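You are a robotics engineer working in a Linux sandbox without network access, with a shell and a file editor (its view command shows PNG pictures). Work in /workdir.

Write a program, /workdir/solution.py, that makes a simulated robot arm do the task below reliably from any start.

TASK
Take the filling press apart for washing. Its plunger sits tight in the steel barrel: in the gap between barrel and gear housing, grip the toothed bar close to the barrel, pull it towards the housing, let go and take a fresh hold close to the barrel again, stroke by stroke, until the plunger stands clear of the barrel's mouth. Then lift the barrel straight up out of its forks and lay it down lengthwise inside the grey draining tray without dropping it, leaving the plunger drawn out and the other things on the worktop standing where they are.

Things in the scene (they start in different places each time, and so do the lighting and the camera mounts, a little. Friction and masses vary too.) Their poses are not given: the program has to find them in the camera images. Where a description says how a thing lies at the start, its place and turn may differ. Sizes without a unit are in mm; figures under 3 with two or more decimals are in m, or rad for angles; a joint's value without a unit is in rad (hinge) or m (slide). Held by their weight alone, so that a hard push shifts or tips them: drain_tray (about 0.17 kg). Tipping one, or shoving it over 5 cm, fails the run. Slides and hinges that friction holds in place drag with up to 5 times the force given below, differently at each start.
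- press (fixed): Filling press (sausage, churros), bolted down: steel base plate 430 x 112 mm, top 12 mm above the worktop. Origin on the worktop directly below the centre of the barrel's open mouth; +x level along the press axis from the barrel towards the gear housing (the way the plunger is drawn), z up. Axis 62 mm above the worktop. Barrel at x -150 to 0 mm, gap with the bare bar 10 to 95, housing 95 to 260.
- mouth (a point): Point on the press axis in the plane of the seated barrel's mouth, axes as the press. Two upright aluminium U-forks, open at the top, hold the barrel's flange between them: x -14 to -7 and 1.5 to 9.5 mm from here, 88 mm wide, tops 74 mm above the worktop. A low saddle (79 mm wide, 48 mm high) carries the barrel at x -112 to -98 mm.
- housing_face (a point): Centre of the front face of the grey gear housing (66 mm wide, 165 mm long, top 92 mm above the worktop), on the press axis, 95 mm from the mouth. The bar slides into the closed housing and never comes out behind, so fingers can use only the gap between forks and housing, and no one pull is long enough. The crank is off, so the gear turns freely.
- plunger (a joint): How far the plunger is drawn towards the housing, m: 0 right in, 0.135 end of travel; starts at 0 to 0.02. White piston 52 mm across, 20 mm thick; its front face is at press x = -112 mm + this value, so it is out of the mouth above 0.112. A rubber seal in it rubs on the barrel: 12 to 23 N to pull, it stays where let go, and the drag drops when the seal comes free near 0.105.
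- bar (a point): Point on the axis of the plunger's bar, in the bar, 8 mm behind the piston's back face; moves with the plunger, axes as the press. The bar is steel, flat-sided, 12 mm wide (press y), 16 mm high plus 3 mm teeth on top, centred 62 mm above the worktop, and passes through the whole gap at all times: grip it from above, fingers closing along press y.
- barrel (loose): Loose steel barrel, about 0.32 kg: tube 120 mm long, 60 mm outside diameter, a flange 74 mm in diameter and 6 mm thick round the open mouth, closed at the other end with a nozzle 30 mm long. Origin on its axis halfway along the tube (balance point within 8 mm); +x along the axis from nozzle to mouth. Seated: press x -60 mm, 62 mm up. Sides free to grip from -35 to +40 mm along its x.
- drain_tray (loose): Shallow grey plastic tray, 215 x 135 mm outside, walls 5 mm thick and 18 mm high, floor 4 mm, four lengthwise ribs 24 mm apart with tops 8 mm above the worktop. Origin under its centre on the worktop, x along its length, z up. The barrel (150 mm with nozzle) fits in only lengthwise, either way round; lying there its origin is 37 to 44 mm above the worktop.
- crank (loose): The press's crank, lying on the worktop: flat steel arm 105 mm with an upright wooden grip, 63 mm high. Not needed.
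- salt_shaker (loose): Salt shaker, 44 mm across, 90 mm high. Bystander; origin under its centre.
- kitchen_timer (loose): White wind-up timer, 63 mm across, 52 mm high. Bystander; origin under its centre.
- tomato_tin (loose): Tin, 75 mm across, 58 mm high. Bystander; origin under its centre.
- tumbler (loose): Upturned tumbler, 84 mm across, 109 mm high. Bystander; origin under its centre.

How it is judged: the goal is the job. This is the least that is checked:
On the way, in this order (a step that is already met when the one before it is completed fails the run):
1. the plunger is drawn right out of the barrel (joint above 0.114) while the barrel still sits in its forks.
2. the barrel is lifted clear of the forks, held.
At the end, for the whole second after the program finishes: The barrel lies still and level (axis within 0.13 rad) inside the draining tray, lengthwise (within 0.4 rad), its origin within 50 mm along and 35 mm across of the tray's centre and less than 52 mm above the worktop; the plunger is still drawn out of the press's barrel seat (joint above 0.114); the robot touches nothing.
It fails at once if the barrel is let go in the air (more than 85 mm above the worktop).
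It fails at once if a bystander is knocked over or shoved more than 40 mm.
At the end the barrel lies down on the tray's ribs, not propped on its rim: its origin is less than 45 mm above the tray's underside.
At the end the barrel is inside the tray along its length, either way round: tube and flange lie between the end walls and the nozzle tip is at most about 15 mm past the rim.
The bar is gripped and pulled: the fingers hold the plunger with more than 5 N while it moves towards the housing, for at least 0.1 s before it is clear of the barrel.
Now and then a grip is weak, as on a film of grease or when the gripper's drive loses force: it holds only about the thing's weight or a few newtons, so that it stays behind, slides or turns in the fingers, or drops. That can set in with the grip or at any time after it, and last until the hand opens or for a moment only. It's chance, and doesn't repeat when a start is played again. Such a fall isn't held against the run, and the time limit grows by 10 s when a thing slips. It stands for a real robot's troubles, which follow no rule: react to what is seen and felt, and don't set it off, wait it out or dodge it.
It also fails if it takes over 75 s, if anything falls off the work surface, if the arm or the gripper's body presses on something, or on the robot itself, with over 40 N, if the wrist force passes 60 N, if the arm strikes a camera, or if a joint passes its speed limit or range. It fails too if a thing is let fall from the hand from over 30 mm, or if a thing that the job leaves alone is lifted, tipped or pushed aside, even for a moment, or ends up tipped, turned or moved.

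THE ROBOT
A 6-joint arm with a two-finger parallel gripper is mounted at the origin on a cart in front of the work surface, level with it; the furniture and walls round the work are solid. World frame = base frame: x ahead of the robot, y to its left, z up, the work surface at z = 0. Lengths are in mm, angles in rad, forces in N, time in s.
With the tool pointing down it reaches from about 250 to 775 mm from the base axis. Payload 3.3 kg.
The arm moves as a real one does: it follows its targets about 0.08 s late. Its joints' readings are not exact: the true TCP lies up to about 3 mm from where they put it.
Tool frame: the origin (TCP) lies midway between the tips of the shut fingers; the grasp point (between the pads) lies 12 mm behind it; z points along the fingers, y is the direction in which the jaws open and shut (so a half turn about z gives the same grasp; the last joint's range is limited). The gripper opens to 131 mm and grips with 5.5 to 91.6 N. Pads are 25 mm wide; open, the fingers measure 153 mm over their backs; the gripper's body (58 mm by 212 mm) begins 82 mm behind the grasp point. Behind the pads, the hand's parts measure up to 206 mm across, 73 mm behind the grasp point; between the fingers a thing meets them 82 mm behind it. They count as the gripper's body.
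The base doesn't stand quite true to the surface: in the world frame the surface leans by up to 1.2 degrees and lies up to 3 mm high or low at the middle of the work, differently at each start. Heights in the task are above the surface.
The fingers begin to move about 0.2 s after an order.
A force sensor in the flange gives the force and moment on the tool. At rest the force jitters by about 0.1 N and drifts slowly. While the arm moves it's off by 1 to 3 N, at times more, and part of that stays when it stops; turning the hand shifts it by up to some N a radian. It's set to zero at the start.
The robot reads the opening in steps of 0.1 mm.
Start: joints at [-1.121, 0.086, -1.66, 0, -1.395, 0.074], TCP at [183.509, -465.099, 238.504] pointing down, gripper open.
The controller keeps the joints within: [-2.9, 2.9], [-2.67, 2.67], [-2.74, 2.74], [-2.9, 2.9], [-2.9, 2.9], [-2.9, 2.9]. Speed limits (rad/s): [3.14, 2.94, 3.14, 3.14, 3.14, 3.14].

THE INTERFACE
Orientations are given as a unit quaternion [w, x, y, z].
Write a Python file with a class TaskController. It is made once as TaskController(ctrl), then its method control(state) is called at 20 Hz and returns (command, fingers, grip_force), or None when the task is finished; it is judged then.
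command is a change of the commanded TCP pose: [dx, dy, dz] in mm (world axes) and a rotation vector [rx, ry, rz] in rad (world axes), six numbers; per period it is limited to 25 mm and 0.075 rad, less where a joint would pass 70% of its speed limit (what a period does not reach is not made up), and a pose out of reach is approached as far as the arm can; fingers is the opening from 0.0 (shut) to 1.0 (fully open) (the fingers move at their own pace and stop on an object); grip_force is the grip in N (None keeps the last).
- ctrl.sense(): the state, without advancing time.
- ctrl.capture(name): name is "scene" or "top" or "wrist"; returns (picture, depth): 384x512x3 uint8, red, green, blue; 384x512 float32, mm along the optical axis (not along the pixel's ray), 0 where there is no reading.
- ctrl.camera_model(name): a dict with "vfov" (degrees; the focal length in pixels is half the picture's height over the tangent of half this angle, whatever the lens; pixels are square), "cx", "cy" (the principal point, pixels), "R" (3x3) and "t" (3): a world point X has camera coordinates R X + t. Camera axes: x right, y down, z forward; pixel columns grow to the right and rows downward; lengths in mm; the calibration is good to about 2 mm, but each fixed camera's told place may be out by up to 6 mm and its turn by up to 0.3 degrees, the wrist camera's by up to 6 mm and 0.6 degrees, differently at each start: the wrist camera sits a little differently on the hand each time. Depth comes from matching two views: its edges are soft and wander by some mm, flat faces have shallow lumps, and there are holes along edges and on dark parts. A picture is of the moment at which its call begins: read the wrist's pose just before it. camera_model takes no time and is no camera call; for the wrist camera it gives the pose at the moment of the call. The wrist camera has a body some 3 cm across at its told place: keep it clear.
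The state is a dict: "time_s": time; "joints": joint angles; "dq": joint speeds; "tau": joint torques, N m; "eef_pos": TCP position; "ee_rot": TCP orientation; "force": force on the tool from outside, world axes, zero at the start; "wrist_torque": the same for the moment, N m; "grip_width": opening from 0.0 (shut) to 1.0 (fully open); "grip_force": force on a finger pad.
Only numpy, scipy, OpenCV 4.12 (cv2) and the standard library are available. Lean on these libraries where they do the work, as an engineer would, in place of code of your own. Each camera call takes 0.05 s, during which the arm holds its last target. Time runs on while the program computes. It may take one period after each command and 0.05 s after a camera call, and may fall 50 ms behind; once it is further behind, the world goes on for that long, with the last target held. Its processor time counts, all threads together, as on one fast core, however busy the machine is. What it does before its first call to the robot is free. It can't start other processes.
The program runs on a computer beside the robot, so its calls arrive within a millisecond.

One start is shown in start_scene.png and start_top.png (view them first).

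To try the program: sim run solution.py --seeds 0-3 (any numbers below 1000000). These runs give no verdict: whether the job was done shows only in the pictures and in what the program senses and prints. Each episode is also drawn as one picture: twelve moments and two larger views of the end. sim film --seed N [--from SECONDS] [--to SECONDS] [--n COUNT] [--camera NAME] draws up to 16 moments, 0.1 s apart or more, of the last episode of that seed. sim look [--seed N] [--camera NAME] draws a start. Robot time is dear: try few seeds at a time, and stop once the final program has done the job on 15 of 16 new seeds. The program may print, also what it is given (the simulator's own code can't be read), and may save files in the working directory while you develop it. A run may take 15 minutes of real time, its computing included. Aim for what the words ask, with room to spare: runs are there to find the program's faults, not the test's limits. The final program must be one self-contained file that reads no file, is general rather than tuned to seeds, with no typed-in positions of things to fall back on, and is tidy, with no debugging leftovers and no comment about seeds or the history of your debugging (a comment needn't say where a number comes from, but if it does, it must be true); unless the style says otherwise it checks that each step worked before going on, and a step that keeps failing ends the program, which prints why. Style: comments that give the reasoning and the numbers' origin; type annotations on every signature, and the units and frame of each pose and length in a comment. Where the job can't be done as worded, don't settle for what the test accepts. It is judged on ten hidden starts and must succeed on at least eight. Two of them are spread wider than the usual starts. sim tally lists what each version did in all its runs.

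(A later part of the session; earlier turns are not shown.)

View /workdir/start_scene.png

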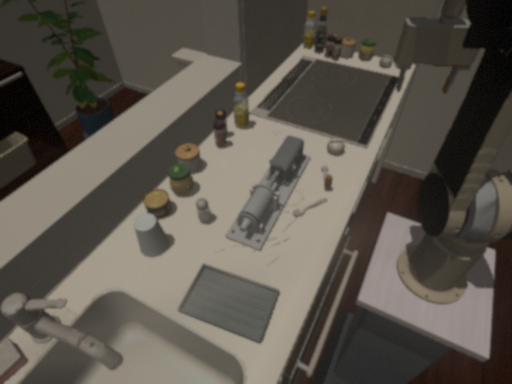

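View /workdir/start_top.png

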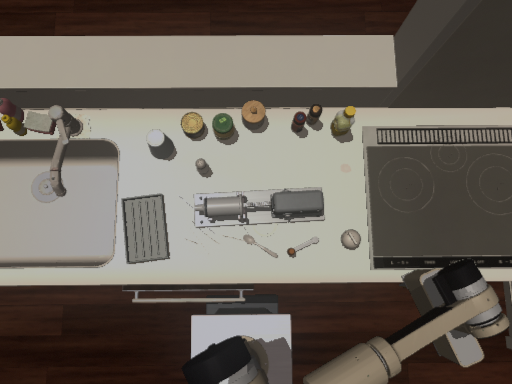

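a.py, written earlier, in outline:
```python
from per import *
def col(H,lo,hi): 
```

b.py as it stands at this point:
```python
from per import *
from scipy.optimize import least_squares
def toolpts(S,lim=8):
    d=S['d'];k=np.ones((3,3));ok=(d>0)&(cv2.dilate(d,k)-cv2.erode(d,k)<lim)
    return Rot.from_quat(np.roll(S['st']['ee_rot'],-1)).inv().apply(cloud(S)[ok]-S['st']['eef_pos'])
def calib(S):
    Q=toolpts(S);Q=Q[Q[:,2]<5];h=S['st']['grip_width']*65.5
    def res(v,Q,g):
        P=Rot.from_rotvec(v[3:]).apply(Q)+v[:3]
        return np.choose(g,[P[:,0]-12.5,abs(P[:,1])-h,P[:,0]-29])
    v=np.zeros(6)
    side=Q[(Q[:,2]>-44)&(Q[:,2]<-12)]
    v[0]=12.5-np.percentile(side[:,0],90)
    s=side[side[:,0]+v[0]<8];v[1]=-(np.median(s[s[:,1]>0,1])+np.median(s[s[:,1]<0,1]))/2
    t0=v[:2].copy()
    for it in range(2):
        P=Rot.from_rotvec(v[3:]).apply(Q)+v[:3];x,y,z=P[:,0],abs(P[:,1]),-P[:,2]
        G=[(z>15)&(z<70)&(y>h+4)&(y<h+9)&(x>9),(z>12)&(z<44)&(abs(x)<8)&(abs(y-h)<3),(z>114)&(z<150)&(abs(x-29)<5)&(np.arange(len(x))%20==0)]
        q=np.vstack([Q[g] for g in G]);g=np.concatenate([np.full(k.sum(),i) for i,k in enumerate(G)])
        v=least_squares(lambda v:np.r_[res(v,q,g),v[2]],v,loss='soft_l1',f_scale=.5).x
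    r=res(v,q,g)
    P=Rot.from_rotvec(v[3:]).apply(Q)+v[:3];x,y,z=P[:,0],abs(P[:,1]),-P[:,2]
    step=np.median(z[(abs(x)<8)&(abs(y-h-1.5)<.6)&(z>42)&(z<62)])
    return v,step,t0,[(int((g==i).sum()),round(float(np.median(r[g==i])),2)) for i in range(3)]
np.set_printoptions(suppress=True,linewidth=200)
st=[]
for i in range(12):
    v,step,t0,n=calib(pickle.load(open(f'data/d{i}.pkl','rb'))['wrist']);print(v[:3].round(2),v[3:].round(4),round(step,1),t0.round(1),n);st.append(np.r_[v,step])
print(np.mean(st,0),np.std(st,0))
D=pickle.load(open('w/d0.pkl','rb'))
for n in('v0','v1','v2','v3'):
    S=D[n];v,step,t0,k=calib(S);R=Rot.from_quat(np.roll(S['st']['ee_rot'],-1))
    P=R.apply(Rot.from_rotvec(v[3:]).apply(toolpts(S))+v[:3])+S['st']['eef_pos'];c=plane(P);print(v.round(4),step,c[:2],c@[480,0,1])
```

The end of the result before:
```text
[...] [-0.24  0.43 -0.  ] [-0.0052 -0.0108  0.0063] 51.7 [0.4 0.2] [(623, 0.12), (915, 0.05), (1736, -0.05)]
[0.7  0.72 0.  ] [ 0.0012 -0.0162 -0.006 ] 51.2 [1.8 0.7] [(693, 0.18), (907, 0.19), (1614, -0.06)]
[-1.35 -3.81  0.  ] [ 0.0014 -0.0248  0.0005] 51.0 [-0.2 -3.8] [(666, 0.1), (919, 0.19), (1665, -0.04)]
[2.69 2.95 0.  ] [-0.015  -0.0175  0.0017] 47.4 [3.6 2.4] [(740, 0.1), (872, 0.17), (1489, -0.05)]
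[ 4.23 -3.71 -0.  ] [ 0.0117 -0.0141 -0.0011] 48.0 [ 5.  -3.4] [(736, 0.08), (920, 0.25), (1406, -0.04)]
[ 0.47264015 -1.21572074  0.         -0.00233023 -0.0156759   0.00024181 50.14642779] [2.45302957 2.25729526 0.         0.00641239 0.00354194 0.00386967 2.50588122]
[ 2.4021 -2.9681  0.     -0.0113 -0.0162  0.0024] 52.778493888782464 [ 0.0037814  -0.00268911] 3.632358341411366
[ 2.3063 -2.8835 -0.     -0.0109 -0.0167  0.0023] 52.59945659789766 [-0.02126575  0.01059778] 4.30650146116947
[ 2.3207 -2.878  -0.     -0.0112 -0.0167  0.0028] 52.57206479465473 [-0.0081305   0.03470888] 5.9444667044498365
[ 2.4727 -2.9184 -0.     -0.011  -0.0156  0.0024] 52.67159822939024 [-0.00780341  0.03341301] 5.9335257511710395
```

```bash
cd /workdir; cat > solution.py <<'E'
"""Take a filling press apart: draw the plunger, then lay the barrel in the draining tray.

Lengths are in mm, angles in rad, forces in N. A pose is a 4x4 matrix. Frames:
  world   the robot's base frame
  table   the world frame levelled onto the worktop, so that z is the height above it
  press   origin under the barrel's mouth, +x towards the housing, z up
  tray    origin under the tray's centre, x along its length, z up
  barrel  origin halfway along the tube, +x from nozzle to mouth
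  tool    origin at the TCP, z along the fingers, y along the jaws' travel; the wrist
          camera sits on its +x side
"""
from __future__ import annotations

from typing import Any, Callable, Generator, NamedTuple, Optional

import cv2
import numpy as np
from scipy.optimize import least_squares
from scipy.spatial.transform import Rotation

Array = np.ndarray
Command = tuple[Array, float, float]
Steps = Generator[Command, None, Any]  # one command per control period
HeightModel = Callable[[Array, Array], tuple[Array, Array]]

PERIOD = 0.05  # s

# The hand (mm, tool frame), from the task's description unless noted.
FULL_OPENING = 131.0
PAD_HALF_WIDTH = 12.5
PAD_LENGTH = 50.0  # measured in the wrist camera's depth pictures
FINGER_THICKNESS = 11.0  # (153 over the backs - 131) / 2
BODY_START = 85.0  # behind the TCP: 12 to the grasp point + 73
BODY_HALF = (29.0, 106.0)  # along tool x and y
CAMERA_X = 85.0  # from camera_model
LAST_JOINT_MAX = 2.75  # rad, a little inside the 2.9 limit

# The press (mm, press frame), from the task's description.
AXIS_HEIGHT = 62.0
FORK_FACE = 9.5
HOUSING_FACE = 95.0
BAR_WIDTH = 12.0
PISTON_BACK_AT_ZERO = -92.0  # front face at -112, 20 thick
SEAT_X = -60.0  # the seated barrel's origin

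# Drawing the plunger (mm).
GAP_MARGIN = 6.0  # fingers to fork, piston and housing
PLUNGER_START_MAX = 20.0
PLUNGER_HIDDEN_MAX = 95.0  # any further out, the piston shows behind the flange
PLUNGER_GOAL = 130.0  # short of the end stop at 135
PLUNGER_CLEAR = 123.0  # piston 11 clear of the mouth and out of the outer fork
BAR_OPENING = 36.0
BAR_DEPTH = 14.0  # TCP below the bar's axis: the pads cover the bar's whole side

# The barrel (mm, barrel frame) and the tray (mm, tray frame), from the task's description.
TUBE_RADIUS, FLANGE_RADIUS = 30.0, 37.0
TUBE_HALF, FLANGE_START, NOZZLE_TIP = 60.0, 54.0, -90.0
NOZZLE_RADIUS = 9.5  # measured in the wrist camera's depth pictures
TRAY_HALF = (107.5, 67.5)
TRAY_WALL = 5.0
LAY_HEIGHT = 40.0  # the origin's height between the middle ribs (given: 37 to 44)
LAY_SHIFT = 12.0  # towards the mouth, so that nozzle and flange have like room
LAY_PITCH = (FLANGE_RADIUS - TUBE_RADIUS) / (2 * TUBE_HALF)  # rad: it rests on flange and tube end

# Height maps: table frame, rows along x, columns along y, over all the arm can reach.
CELL = 4.0
MAP_ORIGIN = np.array([160.0, -640.0])
MAP_SHAPE = (190, 320)


class Failure(Exception):
    """A step that cannot be completed; it ends the program."""


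class Slipped(Exception):
    """The barrel has left the fingers."""


class Barrel(NamedTuple):
    origin: Array  # mm, in the frame of the points it was fitted to
    axis: Array  # unit vector from nozzle to mouth, same frame


# ---------------------------------------------------------------- geometry

def pose(position: Any, turn: Rotation = Rotation.identity()) -> Array:
    matrix = np.eye(4)
    matrix[:3, :3], matrix[:3, 3] = turn.as_matrix(), position
    return matrix


def flat_pose(x: float, y: float, yaw: float) -> Array:
    return pose([x, y, 0.0], Rotation.from_euler("z", yaw))


def turn_of(frame: Array) -> Rotation:
    return Rotation.from_matrix(frame[:3, :3])


def heading(direction: Array) -> float:
    return float(np.arctan2(direction[1], direction[0]))


def wrap(angle: float) -> float:
    return float((angle + np.pi) % (2 * np.pi) - np.pi)


def out_of(frame: Array, points: Any) -> Array:
    """Points (mm) given in `frame`, expressed in the frame's parent."""
    return np.asarray(points) @ frame[:3, :3].T + frame[:3, 3]


def into(frame: Array, points: Any) -> Array:
    """Points (mm) given in the parent of `frame`, expressed in `frame`."""
    return (np.asarray(points) - frame[:3, 3]) @ frame[:3, :3]


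def pointing_down(yaw: float, roll: float = 0.0, pitch: float = 0.0) -> Rotation:
    """Tool turn with tool x at `yaw`, dipped by `pitch`, and the hand rolled about tool x."""
    return Rotation.from_euler("ZYX", [yaw, pitch, np.pi + roll])


def at_height(frame: Array, z: float) -> Array:
    moved = frame.copy()
    moved[2, 3] = z
    return moved


def box_distance(points: Array, low: Any, high: Any) -> Array:
    """Signed distance (mm) of points from an axis-parallel box, negative inside."""
    excess = np.maximum(np.asarray(low) - points, points - np.asarray(high))
    return np.linalg.norm(np.maximum(excess, 0), axis=1) + np.minimum(excess.max(axis=1), 0)


def along_and_radius(points: Array, barrel: Barrel) -> tuple[Array, Array]:
    """Each point's place along the barrel's axis and its distance from it (mm)."""
    offset = points - barrel.origin
    along = offset @ barrel.axis
    return along, np.linalg.norm(offset - along[:, None] * barrel.axis, axis=1)


def without_barrel(points: Array, barrel: Barrel, margin: float) -> Array:
    along, radius = along_and_radius(points, barrel)
    inside = (along > NOZZLE_TIP - margin) & (along < TUBE_HALF + margin) & (radius < FLANGE_RADIUS + margin)
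    return points[~inside]


def hand_clearance(hand: Array, opening: float, obstacles: Array) -> float:
    """Least distance (mm) from obstacle points to the room the hand sweeps on its way in along tool z."""
    local = into(hand, obstacles)
    reach = opening / 2 + FINGER_THICKNESS
    boxes = (([-PAD_HALF_WIDTH, -reach, -400], [PAD_HALF_WIDTH, reach, 0]),
             ([-BODY_HALF[0], -BODY_HALF[1], -400], [BODY_HALF[0], BODY_HALF[1], -BODY_START]),
             ([0, -30, -400], [CAMERA_X + 20, 30, -160]))  # the camera, 184 behind the TCP
    return min(float(box_distance(local, low, high).min(initial=99.0)) for low, high in boxes)


# ---------------------------------------------------------------- perception

def back_project(depth: Array, model: dict, max_step: float) -> Array:
    """World points (mm) of a depth picture.

    Soft edges make points that hang between two surfaces: a pixel is dropped
    if the depth round it spans more than `max_step` (mm).
    """
    kernel = np.ones((3, 3), np.uint8)
    span = cv2.dilate(depth, kernel) - cv2.erode(np.where(depth > 0, depth, np.float32(1e5)), kernel)
    rows, cols = np.nonzero((depth > 0) & (span < max_step))
    focal = depth.shape[0] / 2 / np.tan(np.radians(model["vfov"]) / 2)
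    rays = np.c_[(cols - model["cx"]) / focal, (rows - model["cy"]) / focal, np.ones(len(rows))]
    return (rays * depth[rows, cols, None] - model["t"]) @ np.asarray(model["R"])


def thin(points: Array, count: int) -> Array:
    return points[::max(1, len(points) // count)]


def fit_worktop(points: Array) -> Array:
    """Slopes and offset (a, b, c) of the plane z = a x + b y + c (mm) that lies near z = 0."""
    reach = np.hypot(points[:, 0], points[:, 1])
    near = thin(points[(np.abs(points[:, 2]) < 25) & (points[:, 0] > 250) & (reach < 800)], 6000)
    if len(near) < 500:
        raise Failure("the worktop is not in view")
    design = np.c_[near[:, :2], np.ones(len(near))]
    keep = np.ones(len(near), bool)
    for band in (10, 6, 4, 3, 2.5, 2.5):  # narrowing in sheds the base plate, tray and hob
        plane = np.linalg.lstsq(design[keep], near[keep, 2], rcond=None)[0]
        keep = np.abs(near[:, 2] - design @ plane) < band
    return plane


def plane_frame(plane: Array) -> Array:
    """The pose whose z = 0 is the given plane, turned as little as possible."""
    return pose([0, 0, plane[2]], Rotation.align_vectors([[-plane[0], -plane[1], 1]], [[0, 0, 1]])[0])


def finger_offset(points: Array, opening: float) -> Array:
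    """The shift (mm, tool frame) that puts the wrist camera's points of the open fingers where the fingers are."""
    pads = points[(points[:, 2] > -42) & (points[:, 2] < -12)]
    pads = pads[(np.abs(pads[:, 0]) < 25) & (np.abs(np.abs(pads[:, 1]) - opening / 2) < 20)]
    if min((pads[:, 1] > 0).sum(), (pads[:, 1] < 0).sum()) < 100:
        raise Failure("the wrist camera does not show the fingers")
    faces = pads[pads[:, 0] < np.percentile(pads[:, 0], 90) - 4]  # inner faces, without the fronts
    dy = -(np.median(faces[faces[:, 1] > 0, 1]) + np.median(faces[faces[:, 1] < 0, 1])) / 2
    behind_face = np.abs(pads[:, 1] + dy) - opening / 2
    dx = PAD_HALF_WIDTH - np.median(pads[(behind_face > 2.5) & (behind_face < 6.5), 0])
    # A pad stands 3 mm proud of its finger; the step at its upper end gives the height.
    x, y, z = (points + [dx, dy, 0]).T
    step = z[(np.abs(x) < 8) & (np.abs(np.abs(y) - opening / 2 - 1.5) < 0.6) & (np.abs(z + PAD_LENGTH) < 9)]
    return np.array([dx, dy, -PAD_LENGTH - np.median(step) if len(step) >= 10 else 0.0])


def map_cells(points: Array) -> tuple[Array, Array]:
    """Row and column of each table-frame point; those outside the map land on its border."""
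    cells = np.rint((points[:, :2] - MAP_ORIGIN) / CELL).astype(int)
    return tuple(np.clip(cells, 0, np.array(MAP_SHAPE) - 1).T)


def height_map(points: Array) -> Array:
    """Greatest height (mm) per cell, single gaps filled; -99 where nothing was seen."""
    heights = np.full(MAP_SHAPE, -99, np.float32)
    np.maximum.at(heights, map_cells(points), points[:, 2].astype(np.float32))
    return np.where(heights == -99, cv2.dilate(heights, np.ones((3, 3), np.uint8)), heights)


def press_heights(x: Array, y: Array) -> tuple[Array, Array]:
    """Height (mm) of the assembled press at press-frame x, y, and where that is known."""
    y = np.abs(y)
    tube = AXIS_HEIGHT + np.sqrt(np.maximum(TUBE_RADIUS ** 2 - y ** 2, 0))
    parts = [((x > -120) & (x < 0) & (y < TUBE_RADIUS), tube),
             ((x > -14) & (x < FORK_FACE) & (y < 44), 74),
             ((x > HOUSING_FACE) & (x < 260) & (y < 33), 92),
             ((x > -150) & (x < HOUSING_FACE) & (y < 7), 71)]  # nozzle and bar
    return np.select(*zip(*parts), default=12.0), (x > -160) & (x < 270) & (y < 56)


def tray_heights(x: Array, y: Array) -> tuple[Array, Array]:
    """The same for the tray; from afar its thin rim and ribs blur to less than their height."""
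    outside = np.maximum(np.abs(x) - TRAY_HALF[0], np.abs(y) - TRAY_HALF[1])
    return np.select([outside > 0, outside > -6], [0.0, 14.0], default=5.5), outside < 15


def match_heights(heights: Array, model: HeightModel, radius: float, yaws: Array) -> tuple[Array, float]:
    """Table-frame pose at which a model (within `radius` mm) best fits a height map, and the RMS misfit (mm)."""
    half = int(radius / CELL)
    a, b = np.mgrid[-half:half + 1, -half:half + 1] * CELL
    padded = cv2.copyMakeBorder(heights, half, half, half, half, cv2.BORDER_REPLICATE)
    found = []
    for yaw in yaws:
        template, known = model(np.cos(yaw) * a + np.sin(yaw) * b, np.cos(yaw) * b - np.sin(yaw) * a)
        cost = cv2.matchTemplate(padded, template.astype(np.float32), cv2.TM_SQDIFF, mask=known.astype(np.float32))
        least, _, (col, row), _ = cv2.minMaxLoc(cost)
        found.append((least / known.sum(), row, col, yaw))
    misfit, row, col, yaw = min(found)
    return flat_pose(*(MAP_ORIGIN + CELL * np.array([row, col])), yaw), float(np.sqrt(misfit))


def find_press(heights: Array) -> Array:
    """Rough table-frame pose of the press."""
    heights = np.clip(heights, 0, 110)
    press, _ = match_heights(heights, press_heights, 280, np.radians(np.arange(-180, 180, 8)))
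    press, misfit = match_heights(heights, press_heights, 280, heading(press[:, 0]) + np.radians(np.arange(-6, 7, 1.5)))
    if misfit > 28:
        raise Failure(f"nothing in the top view looks like the press (misfit {misfit:.0f} mm)")
    return press


def find_tray(heights: Array) -> Array:
    """Rough table-frame pose of the tray."""
    tray, misfit = match_heights(np.clip(heights, -20, 30), tray_heights, 150, np.radians(np.arange(-90, 90, 4)))
    if misfit > 7:
        raise Failure(f"nothing in the top view looks like the tray (misfit {misfit:.0f} mm)")
    return tray


def refine_press(points: Array, press: Array) -> Array:
    """Exact table-frame pose of the press, from table-frame points seen from above the gap."""
    for _ in range(2):
        # Barrel, bar and housing are symmetric about the axis: fit a line through their middles.
        x, y, z = into(press, points).T
        middles = []
        for start, floor in [(s, 80) for s in (-70, -50, 160, 180)] + [(s, 66) for s in (25, 45, 65)]:
            across = y[(x > start) & (x < start + 20) & (np.abs(y) < 50) & (z > floor) & (z < 100)]
            if len(across) > 20:
                middles.append((start + 10, np.percentile(across, [5, 95]).mean()))
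        if len(middles) < 5:
            raise Failure("the wrist camera does not show the press")
        slope, offset = np.polyfit(*zip(*middles), 1)
        press = press @ flat_pose(0, offset, np.arctan(slope))
    # Beside the bar, the bare base plate ends at the fork one way and at the housing the other.
    x, y, z = into(press, points).T
    plate = x[(np.abs(y) > 9) & (np.abs(y) < 14) & (np.abs(z - 12) < 5) & (x > -15) & (x < 120)]
    if len(plate) < 100:
        raise Failure("the wrist camera does not show the gap")
    fork, housing = np.percentile(plate, [1, 99])
    if abs(housing - fork - (HOUSING_FACE - FORK_FACE)) > 8:
        raise Failure(f"the gap measures {housing - fork:.0f} mm, which does not fit the press")
    print("gap", fork, housing)  #DBG
    return press @ flat_pose((fork + housing - FORK_FACE - HOUSING_FACE) / 2, 0, 0)


def plunger_position(points: Array) -> Optional[float]:
    """How far the plunger is drawn (mm), from press-frame points; None while the barrel hides the piston."""
    x, y, z = points.T
    top = x[(x > 2) & (x < 50) & (np.abs(y) < 10) & (z > 81) & (z < 93)]  # the piston's top is 88 high, the bar's 73
    if len(top) < 25:
        return None
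    return float(np.percentile(top, 98)) - PISTON_BACK_AT_ZERO


def refine_tray(points: Array, tray: Array) -> Optional[Array]:
    """Exact table-frame pose of the tray from table-frame points of its rim; None if too little rim shows."""
    half = np.array(TRAY_HALF) - TRAY_WALL / 2
    rim = into(tray, points[np.abs(points[:, 2] - 17.5) < 3.5])
    rim = thin(rim[np.abs(box_distance(rim[:, :2], -half, half)) < 40], 1200)
    if len(rim) < 100:
        return None

    def off_rim(shift: Array) -> Array:
        return box_distance(into(flat_pose(*shift), rim)[:, :2], -half, half)

    shift = np.zeros(3)
    for scale in (10.0, 2.5):
        shift = least_squares(off_rim, shift, loss="cauchy", f_scale=scale, x_scale=[1, 1, 0.01], max_nfev=25).x
    x, y, _ = into(flat_pose(*shift), rim[np.abs(off_rim(shift)) < 4]).T
    sides = (np.sum(y > half[1] - 4), np.sum(y < 4 - half[1]), np.sum((np.abs(x) > half[0] - 4) & (np.abs(y) < 55)))
    print("tray", shift, sides, len(rim))  #DBG
    return tray @ flat_pose(*shift) if min(sides) >= 15 else None


def fit_barrel(patch: Array, points: Array, towards_camera: Array) -> Optional[Barrel]:
    """Fit the barrel to `patch`, which lies mostly on its tube; `points` are all the points round it (mm, any one frame)."""
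    if len(patch) < 300:
        return None
    patch = thin(patch, 700)
    middle = patch.mean(axis=0) - 0.8 * TUBE_RADIUS * towards_camera

    def fit_tube(axis: Array) -> tuple[float, Barrel]:
        across = np.linalg.svd(axis[None])[2][1:]

        def tube(change: Array) -> Barrel:
            turned = axis + change[2:] @ across
            return Barrel(middle + change[:2] @ across, turned / np.linalg.norm(turned))

        fit = least_squares(lambda change: along_and_radius(patch, tube(change))[1] - TUBE_RADIUS, np.zeros(4),
                            loss="cauchy", f_scale=1.5, x_scale=[1, 1, 0.02, 0.02], max_nfev=30)
        return float(np.mean(np.abs(fit.fun) < 2)), tube(fit.x)

    # A partly hidden tube can look wider than long, so both of the patch's main directions are tried.
    directions = np.linalg.svd(patch - patch.mean(axis=0), full_matrices=False)[2][:2]
    share, tube = max((fit_tube(axis) for axis in directions), key=lambda result: result[0])
    if share < 0.5:
        return None

    # Slide the barrel's outline along the axis, either way round, until it explains the most points.
    along, radius = along_and_radius(points, tube)
    facing = (points - tube.origin - along[:, None] * tube.axis) @ towards_camera > 0.55 * radius
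    parts = ((TUBE_RADIUS, -TUBE_HALF, FLANGE_START), (FLANGE_RADIUS, FLANGE_START - 1, TUBE_HALF + 1),
             (NOZZLE_RADIUS, NOZZLE_TIP, -TUBE_HALF))
    shifts = np.arange(-80.0, 80.0)
    fits = []
    for way in (1.0, -1.0):
        score = np.zeros(len(shifts))
        for part_radius, start, end in parts:
            hits = np.sort(way * along[facing & (np.abs(radius - part_radius) < 2.5)])
            score += np.searchsorted(hits, shifts + end) - np.searchsorted(hits, shifts + start)
        fits.append((score.max(), way, shifts[score == score.max()].mean()))
    print("barrel fit", round(share, 2), fits)  #DBG
    _, way, shift = max(fits)
    return Barrel(tube.origin + way * shift * tube.axis, way * tube.axis)


def new_patch(points: Array, background: Array) -> Array:
    """The largest connected set of table-frame points that stands above the background height map."""
    fresh = points[(points[:, 2] > np.maximum(background[map_cells(points)] + 8, 28)) & (points[:, 2] < 150)]
    cells = map_cells(fresh)
    mask = np.zeros(MAP_SHAPE, np.uint8)
    mask[cells] = 1
    count, labels, stats, _ = cv2.connectedComponentsWithStats(cv2.morphologyEx(mask, cv2.MORPH_CLOSE, np.ones((3, 3), np.uint8)))
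    areas = stats[1:, cv2.CC_STAT_AREA] * CELL ** 2
    if count < 2 or areas.max() < 2000:  # the tube covers 7200 mm^2
        return fresh[:0]
    return fresh[labels[cells] == 1 + areas.argmax()]


def tray_fault(barrel: Barrel, tray: Array) -> Optional[str]:
    """What is wrong with the way the barrel lies in the tray (both table frame), if anything."""
    origin, axis = into(tray, barrel.origin), barrel.axis @ tray[:3, :3]
    ends = origin + np.outer([NOZZLE_TIP, TUBE_HALF], axis)
    if np.abs(ends[:, 0]).max() > TRAY_HALF[0] - TRAY_WALL or abs(origin[1]) > 26:
        return "not between the tray's walls"
    if abs(axis[1]) > 0.3:
        return "not lengthwise"
    if abs(axis[2]) > 0.11 or origin[2] > 45:
        return "not lying on the ribs"
    return None


# ---------------------------------------------------------------- arm

class Arm:
    """Motion and sensing. Poses passed in and out are tool poses in the table frame."""

    def __init__(self, ctrl: Any) -> None:
        self.ctrl = ctrl
        self.state = ctrl.sense()
        self.table = np.eye(4)  # table frame in the world
        self.camera_fix = np.eye(4)  # tool frame: corrects the wrist camera's points
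        self.sent = self.world_pose()  # the commanded tool pose, world frame
        self.opening = FULL_OPENING  # commanded, mm
        self.squeeze = 20.0  # commanded, N
        self.carrying = False

    def world_pose(self) -> Array:
        return pose(self.state["eef_pos"], Rotation.from_quat(np.roll(self.state["ee_rot"], -1)))

    def measured(self) -> Array:
        return np.linalg.inv(self.table) @ self.world_pose()

    def target(self) -> Array:
        return np.linalg.inv(self.table) @ self.sent

    def force(self) -> Array:
        """Force on the tool (N, table frame). Its offset wanders, so only changes are used."""
        return self.state["force"] @ self.table[:3, :3]

    def width(self) -> float:
        return self.state["grip_width"] * FULL_OPENING

    def fixed_view(self, name: str) -> Array:
        """World points (mm) from a fixed camera."""
        return back_project(self.ctrl.capture(name)[1], self.ctrl.camera_model(name), 45.0)

    def wrist_view(self) -> Array:
        """Table-frame points (mm) from the wrist camera."""
        self.state = self.ctrl.sense()
        model = self.ctrl.camera_model("wrist")
        points = back_project(self.ctrl.capture("wrist")[1], model, 15.0)
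        return out_of(self.measured() @ self.camera_fix @ np.linalg.inv(self.world_pose()), points)

    def step(self, goal: Array) -> Steps:
        """Command a nearby pose for one period."""
        world = self.table @ goal
        change = np.r_[world[:3, 3] - self.sent[:3, 3], (turn_of(world) * turn_of(self.sent).inv()).as_rotvec()]
        self.sent = world
        yield change, self.opening / FULL_OPENING, self.squeeze
        LOG.append((self.state, self.target(), self.measured(), self.force()))  #DBG
        if self.carrying and self.width() < 1.5 * TUBE_RADIUS:
            self.carrying = False
            raise Slipped

    def wait(self, seconds: float) -> Steps:
        for _ in range(round(seconds / PERIOD)):
            yield from self.step(self.target())

    def move(self, goal: Array, speed: float = 380.0, limit: float = 25.0) -> Steps:
        """Move in a straight line at up to `speed` (mm/s); stop and fail if the force changes by `limit`."""
        start, rest = self.target(), self.force()
        shift = goal[:3, 3] - start[:3, 3]
        # Turning about the vertical is done apart from tilting, and the way round that keeps the last joint in range.
        spin = self.last_joint(start) - self.last_joint(goal) + wrap(heading(goal[:, 3]) - heading(start[:, 3]))
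        tilt = (turn_of(start).inv() * Rotation.from_euler("z", -spin) * turn_of(goal)).as_rotvec()
        length = float(np.linalg.norm(shift))
        # A smoothstep peaks at 1.5 times its mean speed and at an acceleration of 6 length / time^2.
        duration = max(1.5 * length / speed, 1.5 * (abs(spin) + np.linalg.norm(tilt)) / 1.3, np.sqrt(6 * length / 1500))
        for u in np.linspace(0, 1, int(duration / PERIOD) + 2)[1:]:
            s = u * u * (3 - 2 * u)
            turn = Rotation.from_euler("z", s * spin) * turn_of(start) * Rotation.from_rotvec(s * tilt)
            yield from self.step(pose(start[:3, 3] + s * shift, turn))
            if np.linalg.norm(self.force() - rest) > limit:
                yield from self.step(self.measured())
                raise Failure(f"the hand met something at {self.measured()[:3, 3].round()} mm")

    def arrive(self, goal: Array, speed: float = 380.0, limit: float = 25.0) -> Steps:
        """Move, come to rest, and make up any motion that the controller left out."""
        for _ in range(3):
            yield from self.move(goal, speed, limit)
            yield from self.wait(0.3)
            error = np.linalg.inv(goal) @ self.measured()
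            if np.linalg.norm(error[:3, 3]) < 2.0 and turn_of(error).magnitude() < 0.015:
                return
            print("resync", error[:3, 3])  #DBG
            yield from self.wait(0.2)
            self.sent = self.world_pose()
        raise Failure(f"the arm cannot reach {goal[:3, 3].round()} mm")

    def set_fingers(self, opening: float, squeeze: float) -> Steps:
        """Order an opening (mm) and wait until the fingers stand still."""
        self.opening, self.squeeze = opening, squeeze
        yield from self.wait(0.3)  # they start 0.2 s after the order
        for _ in range(30):
            before = self.width()
            yield from self.wait(PERIOD)
            if abs(self.width() - before) < 0.5:
                return

    @staticmethod
    def last_joint(hand: Array) -> float:
        """The last joint's angle for a hand that points down: the arm's bearing less the hand's heading."""
        return wrap(heading(hand[:, 3]) - heading(hand[:, 0]))


# ---------------------------------------------------------------- task

class TaskController:
    def __init__(self, ctrl: Any) -> None:
        cv2.setNumThreads(1)
        self.arm = Arm(ctrl)
        self.press = np.eye(4)  # table frame
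        self.tray = np.eye(4)  # table frame
        self.scenery = np.empty((0, 3))  # table-frame points of everything but the barrel
        self.background = np.zeros(MAP_SHAPE, np.float32)  # their height map, widened
        self.steps = self.run()

    def control(self, state: dict) -> Optional[Command]:
        self.arm.state = state
        try:
            return next(self.steps, None)
        except Failure as reason:
            self.say(f"stopped: {reason}")
            dump()  #DBG
            return None

    def say(self, text: str) -> None:
        print(f"{self.arm.state['time_s']:5.1f} s  {text}")

    def run(self) -> Steps:
        yield from self.survey()
        yield from self.draw_plunger()
        attempts = yield from self.barrel_to_tray()
        if attempts > 1:  # a falling barrel may have knocked the loose plunger back
            yield from self.arm.move(self.above_gap())
            yield from self.draw_plunger(look_first=True)
        self.say("done")
        dump()  #DBG

    # -- finding things

    def above_gap(self) -> Array:
        """Table-frame hand pose that puts the camera straight above the gap's middle, on the barrel's side."""
        return self.press @ pose([(FORK_FACE + HOUSING_FACE) / 2 + CAMERA_X, 0, 165], pointing_down(np.pi))

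    def survey(self) -> Steps:
        """Find press and tray from above, calibrate the wrist camera, then measure the press closely."""
        arm = self.arm
        top = arm.fixed_view("top")
        top_plane = fit_worktop(top)
        arm.table = plane_frame((top_plane + fit_worktop(arm.fixed_view("scene"))) / 2)
        arm.camera_fix = pose(finger_offset(into(arm.measured(), arm.wrist_view()), arm.width()))
        top = into(plane_frame(top_plane), top)
        top = top[into(arm.measured(), top)[:, 2] > -400]
        top = top[(top[:, 0] > 250) & (np.abs(top[:, 1]) < 640) & (top[:, 2] < 300)]
        heights = height_map(top)
        self.press, self.tray = find_press(heights), find_tray(heights)
        if abs(arm.last_joint(self.above_gap())) > LAST_JOINT_MAX:
            raise Failure("the press is turned beyond the wrist's range")

        arm.opening = BAR_OPENING
        yield from arm.move(at_height(self.above_gap(), 215))
        yield from arm.arrive(self.above_gap())
        # The fixed cameras' tilt is the better known: turn the wrist camera's points about the
        # pads, where they are already right, until its worktop is level too.
        slopes = fit_worktop(arm.wrist_view()) * [1, 1, 0]
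        hand, pads = turn_of(arm.measured()), np.array([0, 0, -PAD_LENGTH / 2])
        level = hand.inv() * turn_of(plane_frame(slopes)).inv() * hand
        arm.camera_fix = pose(pads - level.apply(pads), level) @ arm.camera_fix
        points = arm.wrist_view()
        # Heights come from the wrist camera, which now agrees with the fingers.
        rise = fit_worktop(points) @ [*self.press[:2, 3], 1]
        arm.table = arm.table @ pose([0, 0, rise])
        rough, self.press = self.press, refine_press(points - [0, 0, rise], self.press)
        SAVE['press'] = points - [0, 0, rise], rough, self.press  #DBG

        # What the top camera was out by at the press, it is out by all round it.
        shift = self.press[:3, 3] - rough[:3, 3]
        self.tray = pose(shift) @ self.tray
        seated = Barrel(out_of(self.press, [SEAT_X, 0, AXIS_HEIGHT]), self.press[:3, 0])
        drawn_piston = out_of(self.press, np.mgrid[2:44:4, -26:27:4, 88:89].reshape(3, -1).T)
        self.scenery = np.vstack([without_barrel(top[top[:, 2] > 8] + shift, seated, 8.0), drawn_piston])
        self.background = cv2.dilate(height_map(self.scenery), np.ones((5, 5), np.uint8))
        self.say(f"press at {self.press[:2, 3].round()} mm, tray at {self.tray[:2, 3].round()} mm")
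        print("fix", arm.camera_fix[:3, 3].round(1), slopes.round(4), rise, shift.round(1), heading(rough[:, 0]), heading(self.press[:, 0]))  #DBG

    # -- the plunger

    def bar_grip(self, x: float, roll: float) -> Array:
        """Table-frame hand pose that grips the bar at press x (mm)."""
        return self.press @ pose([x, 0, AXIS_HEIGHT], pointing_down(np.pi, roll)) @ pose([0, 0, BAR_DEPTH])

    def bar_roll(self) -> float:
        """The least roll about the bar that keeps the hand's wide body away from tall things beside the press."""
        tall = self.scenery[self.scenery[:, 2] > 105]
        tall = tall[np.linalg.norm(tall[:, :2] - self.press[:2, 3], axis=1) < 280]
        room = {roll: min(hand_clearance(self.bar_grip(x, roll), BAR_OPENING, tall) for x in (28, 52, 76))
                for roll in (0.0, 0.06, -0.06, 0.12, -0.12, 0.18, -0.18)}
        print("room", room)  #DBG
        roll = max(room, key=lambda r: min(room[r], 12.0))
        if room[roll] < 2:
            raise Failure("something tall stands too close to the bar for the hand")
        return roll

    def draw_plunger(self, look_first: bool = False) -> Steps:
        """Pull stroke by stroke until the camera shows the piston clear of the mouth."""
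        arm, roll = self.arm, self.bar_roll()
        last = HOUSING_FACE - PAD_HALF_WIDTH - GAP_MARGIN  # press x at which a stroke must end
        at_most = PLUNGER_START_MAX  # bound on the plunger's position while the piston is hidden
        between_fork_and_housing = False
        for strokes in range(9):
            yield from arm.wait(0.3 if look_first and not strokes else 0.0)
            points = into(self.press, arm.wrist_view())
            SAVE[f'q{strokes}'] = points  #DBG
            drawn = plunger_position(points)
            self.say(f"plunger at {drawn}")  #DBG
            if drawn is not None and drawn >= PLUNGER_CLEAR:
                self.say(f"plunger drawn {drawn:.0f} mm after {strokes} strokes")
                if between_fork_and_housing:
                    yield from arm.move(arm.target() @ pose([0, 0, -85]), limit=15.0)
                return
            known = min(at_most, PLUNGER_HIDDEN_MAX) if drawn is None else drawn
            first = max(FORK_FACE, known + PISTON_BACK_AT_ZERO) + PAD_HALF_WIDTH + GAP_MARGIN
            travel = min(last - first, PLUNGER_GOAL - known)
            if not between_fork_and_housing:
                # The first way down is in the middle of the gap, where there is most room.
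                middle = self.bar_grip((first + last) / 2, roll)
                arm.opening = BAR_OPENING
                yield from arm.move(middle @ pose([0, 0, -60]))
                yield from arm.move(middle, speed=130.0, limit=15.0)
                between_fork_and_housing = True
            yield from arm.arrive(self.bar_grip(first, roll), speed=130.0, limit=15.0)
            yield from self.stroke(travel)
            at_most = known + travel
            # From the housing's end of the gap the fingers do not hide the piston.
            yield from arm.move(self.bar_grip(last, roll), speed=130.0, limit=15.0)
            yield from arm.wait(0.15)
        raise Failure("the plunger is still not out after repeated strokes")

    def stroke(self, travel: float) -> Steps:
        """Grip the bar, pull it `travel` (mm) towards the housing, and let go."""
        arm, axis = self.arm, self.press[:3, 0]
        rest = arm.force()

        def advance(distance: float) -> Steps:
            # Give way across the bar. The arm yields about 5 N/mm, so this sheds a fifth of the load per period.
            load = arm.force() - rest
            across = load - (load @ axis) * axis
            yield from arm.step(pose(distance * axis + np.clip(0.03 * across, -0.5, 0.5)) @ arm.target())

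        yield from arm.set_fingers(0.0, 12.0)  # lightly at first, in case the bar is off centre
        arm.squeeze = 75.0  # several times the seal's 23 N
        for _ in range(4):
            yield from advance(0.0)
        if abs(arm.width() - BAR_WIDTH) > 5:
            raise Failure(f"the fingers closed to {arm.width():.0f} mm, not on the bar")
        peak = 0.0
        count = int(1.5 * travel / 70.0 / PERIOD) + 4  # smoothstep, at most 70 mm/s
        u = np.linspace(0, 1, count + 1)
        for distance in np.diff(travel * u * u * (3 - 2 * u)):
            yield from advance(distance)
            peak = max(peak, -(arm.force() - rest) @ axis)
            if peak > 38:  # well over the seal's drag, well under the wrist's 60 N: the end stop or a jam
                break
        for _ in range(3):
            yield from advance(0.0)
        self.say(f"stroke of {travel:.0f} mm, pulling up to {peak:.0f} N")
        # Unload the arm before letting go, so that it does not spring towards the housing.
        for _ in range(4):
            yield from advance(float(np.clip(0.06 * (arm.force() - rest) @ axis, -2, 0)))
        yield from arm.set_fingers(BAR_OPENING, 30.0)

    # -- the barrel

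    def barrel_to_tray(self) -> Steps:
        """Move the barrel, wherever it is, until it is seen lying right; returns the number of grips that took."""
        arm = self.arm
        where = out_of(self.press, [SEAT_X, 0, AXIS_HEIGHT])
        for grips in range(6):
            barrel, points = yield from self.locate_barrel(where)
            if np.linalg.norm(barrel.origin - self.tray[:3, 3]) < 150:
                self.update_tray(without_barrel(points, barrel, 4.0))
            fault = tray_fault(barrel, self.tray)
            self.say(f"barrel at {into(self.tray, barrel.origin).round(1)} mm in the tray's frame: {fault or 'lying right'}")
            print(barrel.axis @ self.tray[:3, :3], into(self.press, barrel.origin), barrel.axis @ self.press[:3, :3])  #DBG
            if fault is None:
                return grips
            try:
                held = yield from self.pick(barrel, points)
                yield from self.lay_down(held)
            except Slipped:
                self.say("the barrel slipped out of the fingers")
            where = arm.measured()[:3, 3]
            yield from arm.move(at_height(arm.target(), max(where[2], 130.0)), speed=250.0)
        raise Failure("the barrel is still not in the tray after repeated tries")

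    def update_tray(self, points: Array) -> None:
        tray = refine_tray(points, self.tray)
        if tray is not None:
            self.tray = tray

    def highest(self, start: Array, end: Array, radius: float) -> float:
        """Greatest height (mm) of the scenery within `radius` of the line between two table-frame points."""
        line = (end - start)[:2]
        offset = self.scenery[:, :2] - start[:2]
        share = np.clip(offset @ line / (line @ line + 1e-6), 0, 1)
        return float(self.scenery[np.linalg.norm(offset - share[:, None] * line, axis=1) < radius, 2].max(initial=0.0))

    def travel(self, goal: Array) -> Steps:
        """Bring the empty hand to a table-frame pose, higher on the way if something tall is in it."""
        arm = self.arm
        start = arm.target()
        safe = max(self.highest(start[:3, 3], goal[:3, 3], 70.0), self.highest(start[:3, 3], goal[:3, 3], 120.0) - BODY_START) + 20
        if safe > start[2, 3]:
            yield from arm.move(at_height(start, safe))
        if safe > goal[2, 3]:
            yield from arm.move(at_height(goal, safe))
        yield from arm.arrive(goal)

    def locate_barrel(self, where: Array) -> Steps:
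        """Look for the barrel near a table-frame point, then all over; returns it and the points round it (table frame)."""
        arm = self.arm
        arm.opening = 90.0
        yaw = heading(arm.target()[:, 0])
        for search in range(3):
            if search:
                where = yield from self.search_worktop()
                yaw = heading(where)
            # Camera 25 past the spot: the hand's body hides the picture's lower part.
            yield from self.travel(pose([*where[:2], 190], pointing_down(yaw)) @ pose([25 - CAMERA_X + 20, 0, 0]))
            previous = None
            for _ in range(8):
                points = arm.wrist_view()
                points = points[points[:, 2] < 150]
                SAVE[f'b{len(SAVE)}'] = points  #DBG
                barrel = fit_barrel(new_patch(points, self.background), points, np.array([0.0, 0.0, 1.0]))
                if barrel is None:
                    break
                if previous is not None and np.linalg.norm(barrel.origin - previous.origin) < 2.5:  # not rolling
                    if np.linalg.norm(barrel.origin[:2] - where[:2]) < 45:
                        return barrel, points
                    where = barrel.origin  # off centre, so part of it may be hidden
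                    yield from self.travel(pose([*where[:2], 190], pointing_down(yaw)) @ pose([25 - CAMERA_X + 20, 0, 0]))
                previous = barrel
                yield from arm.wait(0.15)
        raise Failure("the barrel cannot be found lying on the worktop")

    def search_worktop(self) -> Steps:
        """Draw the arm back out of the top camera's way; returns the barrel's rough table-frame position (mm)."""
        arm = self.arm
        bearing = heading(arm.target()[:, 3])
        for swing in (0.0, -0.7):
            yield from self.travel(flat_pose(0, 0, bearing + swing) @ pose([290, 0, 230], pointing_down(0.0)))
            top = arm.fixed_view("top")
            top = into(plane_frame(fit_worktop(top)), top)
            patch = new_patch(top[top[:, 0] > 250], cv2.dilate(self.background, np.ones((3, 3), np.uint8)))
            if len(patch):
                return patch.mean(axis=0)
        raise Failure("the barrel is not to be seen on the worktop")

    def plan_grip(self, barrel: Barrel, points: Array) -> tuple[Array, float]:
        """A table-frame hand pose and an opening (mm) to grip the barrel, as central and upright as there is room for."""
        around = np.vstack([points, self.scenery[self.scenery[:, 2] > 105]])
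        around = around[np.linalg.norm(around[:, :2] - barrel.origin[:2], axis=1) < 190]
        around = thin(without_barrel(around[around[:, 2] > 6], barrel, 2.0), 4000)
        # Of the two like grips, take the one further from the last joint's limit; the nearer to the present one if both are far.
        now = self.arm.last_joint(self.arm.target())
        joint = {way: wrap(heading(barrel.origin) - heading(way * barrel.axis)) for way in (1.0, -1.0)}
        way = min(joint, key=lambda w: abs(joint[w] - now) + (10 if abs(joint[w]) > LAST_JOINT_MAX - 0.3 else 0))
        forward = way * barrel.axis
        pitch = float(np.clip(-np.arcsin(forward[2]), -0.5, 0.5))
        best = (-np.inf, np.eye(4), 0.0)
        for shift in (0.0, -18.0, 18.0):
            for roll in (0.0, 0.15, -0.15, 0.35, -0.35):
                for opening, depth in ((86.0, 20.0), (74.0, 20.0), (74.0, 8.0)):
                    hand = pose(barrel.origin + shift * barrel.axis, pointing_down(heading(forward), roll, pitch)) @ pose([0, 0, depth])
                    lowest = hand[2, 3] - abs(np.sin(roll)) * (opening / 2 + FINGER_THICKNESS)
                    room = min(hand_clearance(hand, opening, around), lowest)
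                    if room > 7:
                        print("grip", shift, roll, opening, depth, room)  #DBG
                        return hand, opening
                    if room > best[0]:
                        best = (room, hand, opening)
        if best[0] < 0:
            raise Failure("there is no room for the fingers beside the barrel")
        return best[1:]

    def pick(self, barrel: Barrel, points: Array) -> Steps:
        """Grip the barrel and lift it straight up, high enough for the way to the tray; returns it in the tool frame."""
        arm = self.arm
        grip, arm.opening = self.plan_grip(barrel, points)
        yield from arm.move(grip @ pose([0, 0, -85]))
        yield from arm.arrive(grip, speed=160.0, limit=20.0)
        yield from arm.set_fingers(0.0, 15.0)
        arm.squeeze = 65.0
        yield from arm.wait(0.2)
        if abs(arm.width() - 2 * TUBE_RADIUS) > 6:
            self.say(f"the fingers closed to {arm.width():.0f} mm, not on the tube")
            yield from arm.set_fingers(90.0, 30.0)
            raise Slipped
        arm.carrying = True
        # The nozzle sweeps a circle of 90 round the origin and the flange hangs 37 below it.
        height = self.highest(barrel.origin, self.tray[:3, 3], 20 - NOZZLE_TIP) + FLANGE_RADIUS + 18
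        rise = max(height - barrel.origin[2], 55.0)
        yield from arm.move(pose([0, 0, rise]) @ arm.target(), speed=130.0)
        self.say(f"barrel lifted {rise:.0f} mm")
        return Barrel(into(grip, barrel.origin), barrel.axis @ grip[:3, :3])

    def barrel_in_hand(self, held: Barrel) -> Barrel:
        """Measure how the barrel sits in the fingers now (tool frame), and the tray if it is below."""
        arm = self.arm
        points = arm.wrist_view()
        hand = arm.measured()
        local = into(hand, points[points[:, 2] > 25])
        local = local[(np.abs(local[:, 1]) < 27) & (local[:, 2] > -BODY_START + 5) & (np.linalg.norm(local - held.origin, axis=1) < 105)]
        SAVE[f'h{len(SAVE)}'] = points, hand, held  #DBG
        towards_camera = np.array([CAMERA_X, 0, -184]) - held.origin
        seen = fit_barrel(local, local, towards_camera / np.linalg.norm(towards_camera) * [0.3, 1, 1.1])
        print("held", held, "seen", seen)  #DBG
        if seen is not None:
            # It cannot have turned end for end between flat pads.
            held = Barrel(seen.origin, seen.axis * np.sign(seen.axis @ held.axis))
        self.update_tray(without_barrel(points, Barrel(out_of(hand, held.origin), hand[:3, :3] @ held.axis), 6.0))
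        return held

    def laying_pose(self, held: Barrel) -> Array:
        """Table-frame hand pose that puts the barrel, held as given (tool frame), on the tray's middle ribs."""
        arm = self.arm
        options = []
        for way in (1.0, -1.0):
            lying = self.tray @ pose([way * LAY_SHIFT, 0, LAY_HEIGHT])
            axis = self.tray[:3, :3] @ [way * np.cos(LAY_PITCH), 0, np.sin(LAY_PITCH)]
            side = self.tray[:3, 1] * -way * np.sign(held.axis[0])
            turn = Rotation.align_vectors([axis, side], [held.axis, [0, 1, 0]], weights=[np.inf, 1])[0]
            options.append(pose(lying[:3, 3] - turn.apply(held.origin), turn))
        now = arm.last_joint(arm.target())
        return min(options, key=lambda hand: abs(arm.last_joint(hand) - now) + (10 if abs(arm.last_joint(hand)) > LAST_JOINT_MAX else 0))

    def lay_down(self, held: Barrel) -> Steps:
        """Carry the barrel (`held`: tool frame) to the tray, lower it until it bears on the ribs, and let go."""
        arm = self.arm
        goal = self.laying_pose(held)
        yield from arm.move(at_height(goal, arm.target()[2, 3]), speed=300.0)
        yield from arm.move(pose([0, 0, 40]) @ goal, speed=200.0)
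        yield from arm.wait(0.25)
        held = self.barrel_in_hand(held)
        goal = self.laying_pose(held)
        yield from arm.move(pose([0, 0, 22]) @ goal, speed=120.0)
        yield from arm.wait(0.15)
        rest = arm.force()[2]
        while arm.force()[2] - rest < 6 and arm.target()[2, 3] > goal[2, 3] - 8:
            yield from arm.step(pose([0, 0, -1.0]) @ arm.target())
        self.say(f"touched down {arm.measured()[2, 3] - goal[2, 3]:.1f} mm above the ribs, {arm.force()[2] - rest:.1f} N")
        yield from arm.step(pose([0, 0, 1.0]) @ arm.target())
        arm.carrying = False
        yield from arm.set_fingers(82.0, 20.0)
import pickle  #DBG
LOG, SAVE = [], {}  #DBG
def dump(): pickle.dump((LOG, SAVE), open("last.pkl", "wb"))  #DBG
E
cat > t.py <<'E'
import solution as s, pickle, numpy as np, time, cv2
cv2.setNumThreads(1)
for i in range(12):
    D=pickle.load(open(f'data/d{i}.pkl','rb'));t0=time.time()
    P=s.back_project(D['top']['d'],D['top']['m'],45.);P=s.into(s.plane_frame(s.fit_worktop(P)),P);P=P[(P[:,0]>250)&(abs(P[:,1])<640)&(P[:,2]<300)]
    H=s.height_map(P);p=s.find_press(H);t=s.find_tray(H)
    W=D['wrist'];T=s.pose(W['st']['eef_pos'],s.Rotation.from_quat(np.roll(W['st']['ee_rot'],-1)))
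    print(i,p[:2,3],round(s.heading(p[:,0]),2),t[:2,3],round(s.heading(t[:,0]),2),s.finger_offset(s.into(T,s.back_project(W['d'],W['m'],15)),131).round(1),round(time.time()-t0,2),
     s.match_heights(np.clip(H,0,110),s.press_heights,280,[s.heading(p[:,0])])[1],s.match_heights(np.clip(H,-20,30),s.tray_heights,150,[s.heading(t[:,0])])[1])
E
python3 t.py && sim run solution.py --seeds 0
```

```text
0 [480. -28.] -1.44 [ 416. -640.] -1.57 [ 3.3 -3.3  2.3] 0.85 18.025574762402172 4.503627988519524
1 [600. -84.] -1.61 [428. 204.] -0.1 [2.4 2.6 1.5] 0.81 18.809333947167254 4.294945208568162
2 [588. -96.] -1.97 [ 708. -640.] -1.57 [ 4.5 -2.2 -0.8] 0.81 17.247091574352076 4.416825405348899
3 [480. -12.] -1.55 [504. 248.] -0.03 [-0.1 -1.5  2.2] 1.12 18.460777197956048 4.421115272872904
4 [528.  28.] -1.27 [404. 320.] -0.03 [-0.7 -1.4 -4.5] 1.12 17.90585498816359 4.313748916580854
5 [ 668. -128.] -1.49 [ 576. -640.] -1.57 [-4.1 -2.9 -2.4] 1.15 18.267223247738674 4.527235818282306
6 [532. -84.] -1.33 [404. 200.] -0.24 [ 0.4 -3.1  4.1] 1.16 17.597065350371928 4.187037233443855
7 [544. -84.] -1.72 [512. 180.] -0.1 [0.4 0.2 1.6] 1.18 17.344650409867924 4.441067552996773
8 [448.  -4.] -1.44 [476. 244.] -0.17 [2.  0.7 1.2] 1.02 16.281710689913183 4.431802705719189
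9 [ 536. -108.] -1.47 [432. 188.] -0.24 [-0.2 -3.8  1. ] 0.91 18.361477611739407 4.233880342805349
10 [ 580. -116.] -1.83 [436. 240.] 0.03 [ 3.7  2.5 -3. ] 0.91 18.503085642628314 4.6303546824162725
11 [560. -76.] -1.49 [ 556. -640.] -1.57 [ 5.  -3.4 -1.5] 0.93 16.97197465199733 4.275136171432003
seed 0: ran (33.01 s, 0.46 s of it while the program computed)
  peaks (forces smoothed over 0.04 s; joint_speed as a share of its limit): {'wrist_N': 22.92, 'joint_speed': 0.48}
  printed:
    gap 8.055722670270471 95.46658214316788
      4.8 s  press at [474. -28.] mm, tray at [ 410. -640.] mm
    fix [ 3.3 -3.2  2.2] [-0.0055  0.0008  0.    ] -1.8567091162543543 [-6.  -0.3  0. ] -1.439896632895322 -1.4279319349739612
    room {0.0: 99.0, 0.06: 99.0, -0.06: 99.0, 0.12: 99.0, -0.12: 99.0, 0.18: 99.0, -0.18: 99.0}
      4.8 s  plunger at None
      8.8 s  stroke of 48 mm, pulling up to 13 N
      9.8 s  plunger at None
     12.7 s  stroke of 48 mm, pulling up to 13 N
     13.7 s  plunger at 101.32585796542686
     16.2 s  stroke of 29 mm, pulling up to 12 N
     17.4 s  plunger at 126.91922178639035
     17.4 s  plunger drawn 127 mm after 3 strokes
    barrel fit 0.86 [(np.float64(5677.0), 1.0, np.float64(14.0)), (np.float64(5107.0), -1.0, np.float64(-9.0))]
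    barrel fit 0.86 [(np.float64(5707.0), 1.0, np.float64(14.0)), (np.float64(5133.0), -1.0, np.float64(-8.0))]
     19.2 s  barrel at [-669.3   54.4   61.6] mm in the tray's frame: not between the tray's walls
    [0.9899747  0.14123118 0.00195989] [-58.04617824  -1.36964585  61.60046596] [ 0.99999741 -0.00115917  0.00195989]
    grip 0.0 0.0 86.0 20.0 24.57545790621568
     22.6 s  barrel lifted 92 mm
    barrel fit 0.8 [(np.float64(12360.0), 1.0, np.float64(29.5)), (np.float64(10981.0), -1.0, np.float64(-8.0))]
    held Barrel(origin=array([ 4.12421457e-15, -2.32946019e-14, -2.00000000e+01]), axis=array([-1.00000000e+00,  7.57478348e-18,  5.14841253e-19])) seen Barrel(origin=array([  2.08378303,  -0.3720858 , -20.30218322]), axis=array([-0.9999931 , -0.00350132, -0.00124069]))
     28.7 s  touched down -1.0 mm above the ribs, 11.4 N
    resync [1.1354666  2.09750142 0.56113723]
    barrel fit 0.87 [(np.float64(4943.0), 1.0, np.float64(9.0)), (np.float64(4464.0), -1.0, np.float64(-3.0))]
    barrel fit 0.86 [(np.float64(4488.0), 1.0, np.float64(-3.0)), (np.float64(4975.0), -1.0, np.float64(9.0))]
     31.6 s  barrel at [14.9  0.8 39.8] mm in the tray's frame: lying right
    [9.98011799e-01 7.55552826e-04 6.30228386e-02] [ 611.4888849  -151.76233027   39.77388583] [ 0.98795186 -0.14134797  0.06302284]
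     31.6 s  done
seed 0 drawn, picture: /workdir/pics/film_14_0.png
1 run
```

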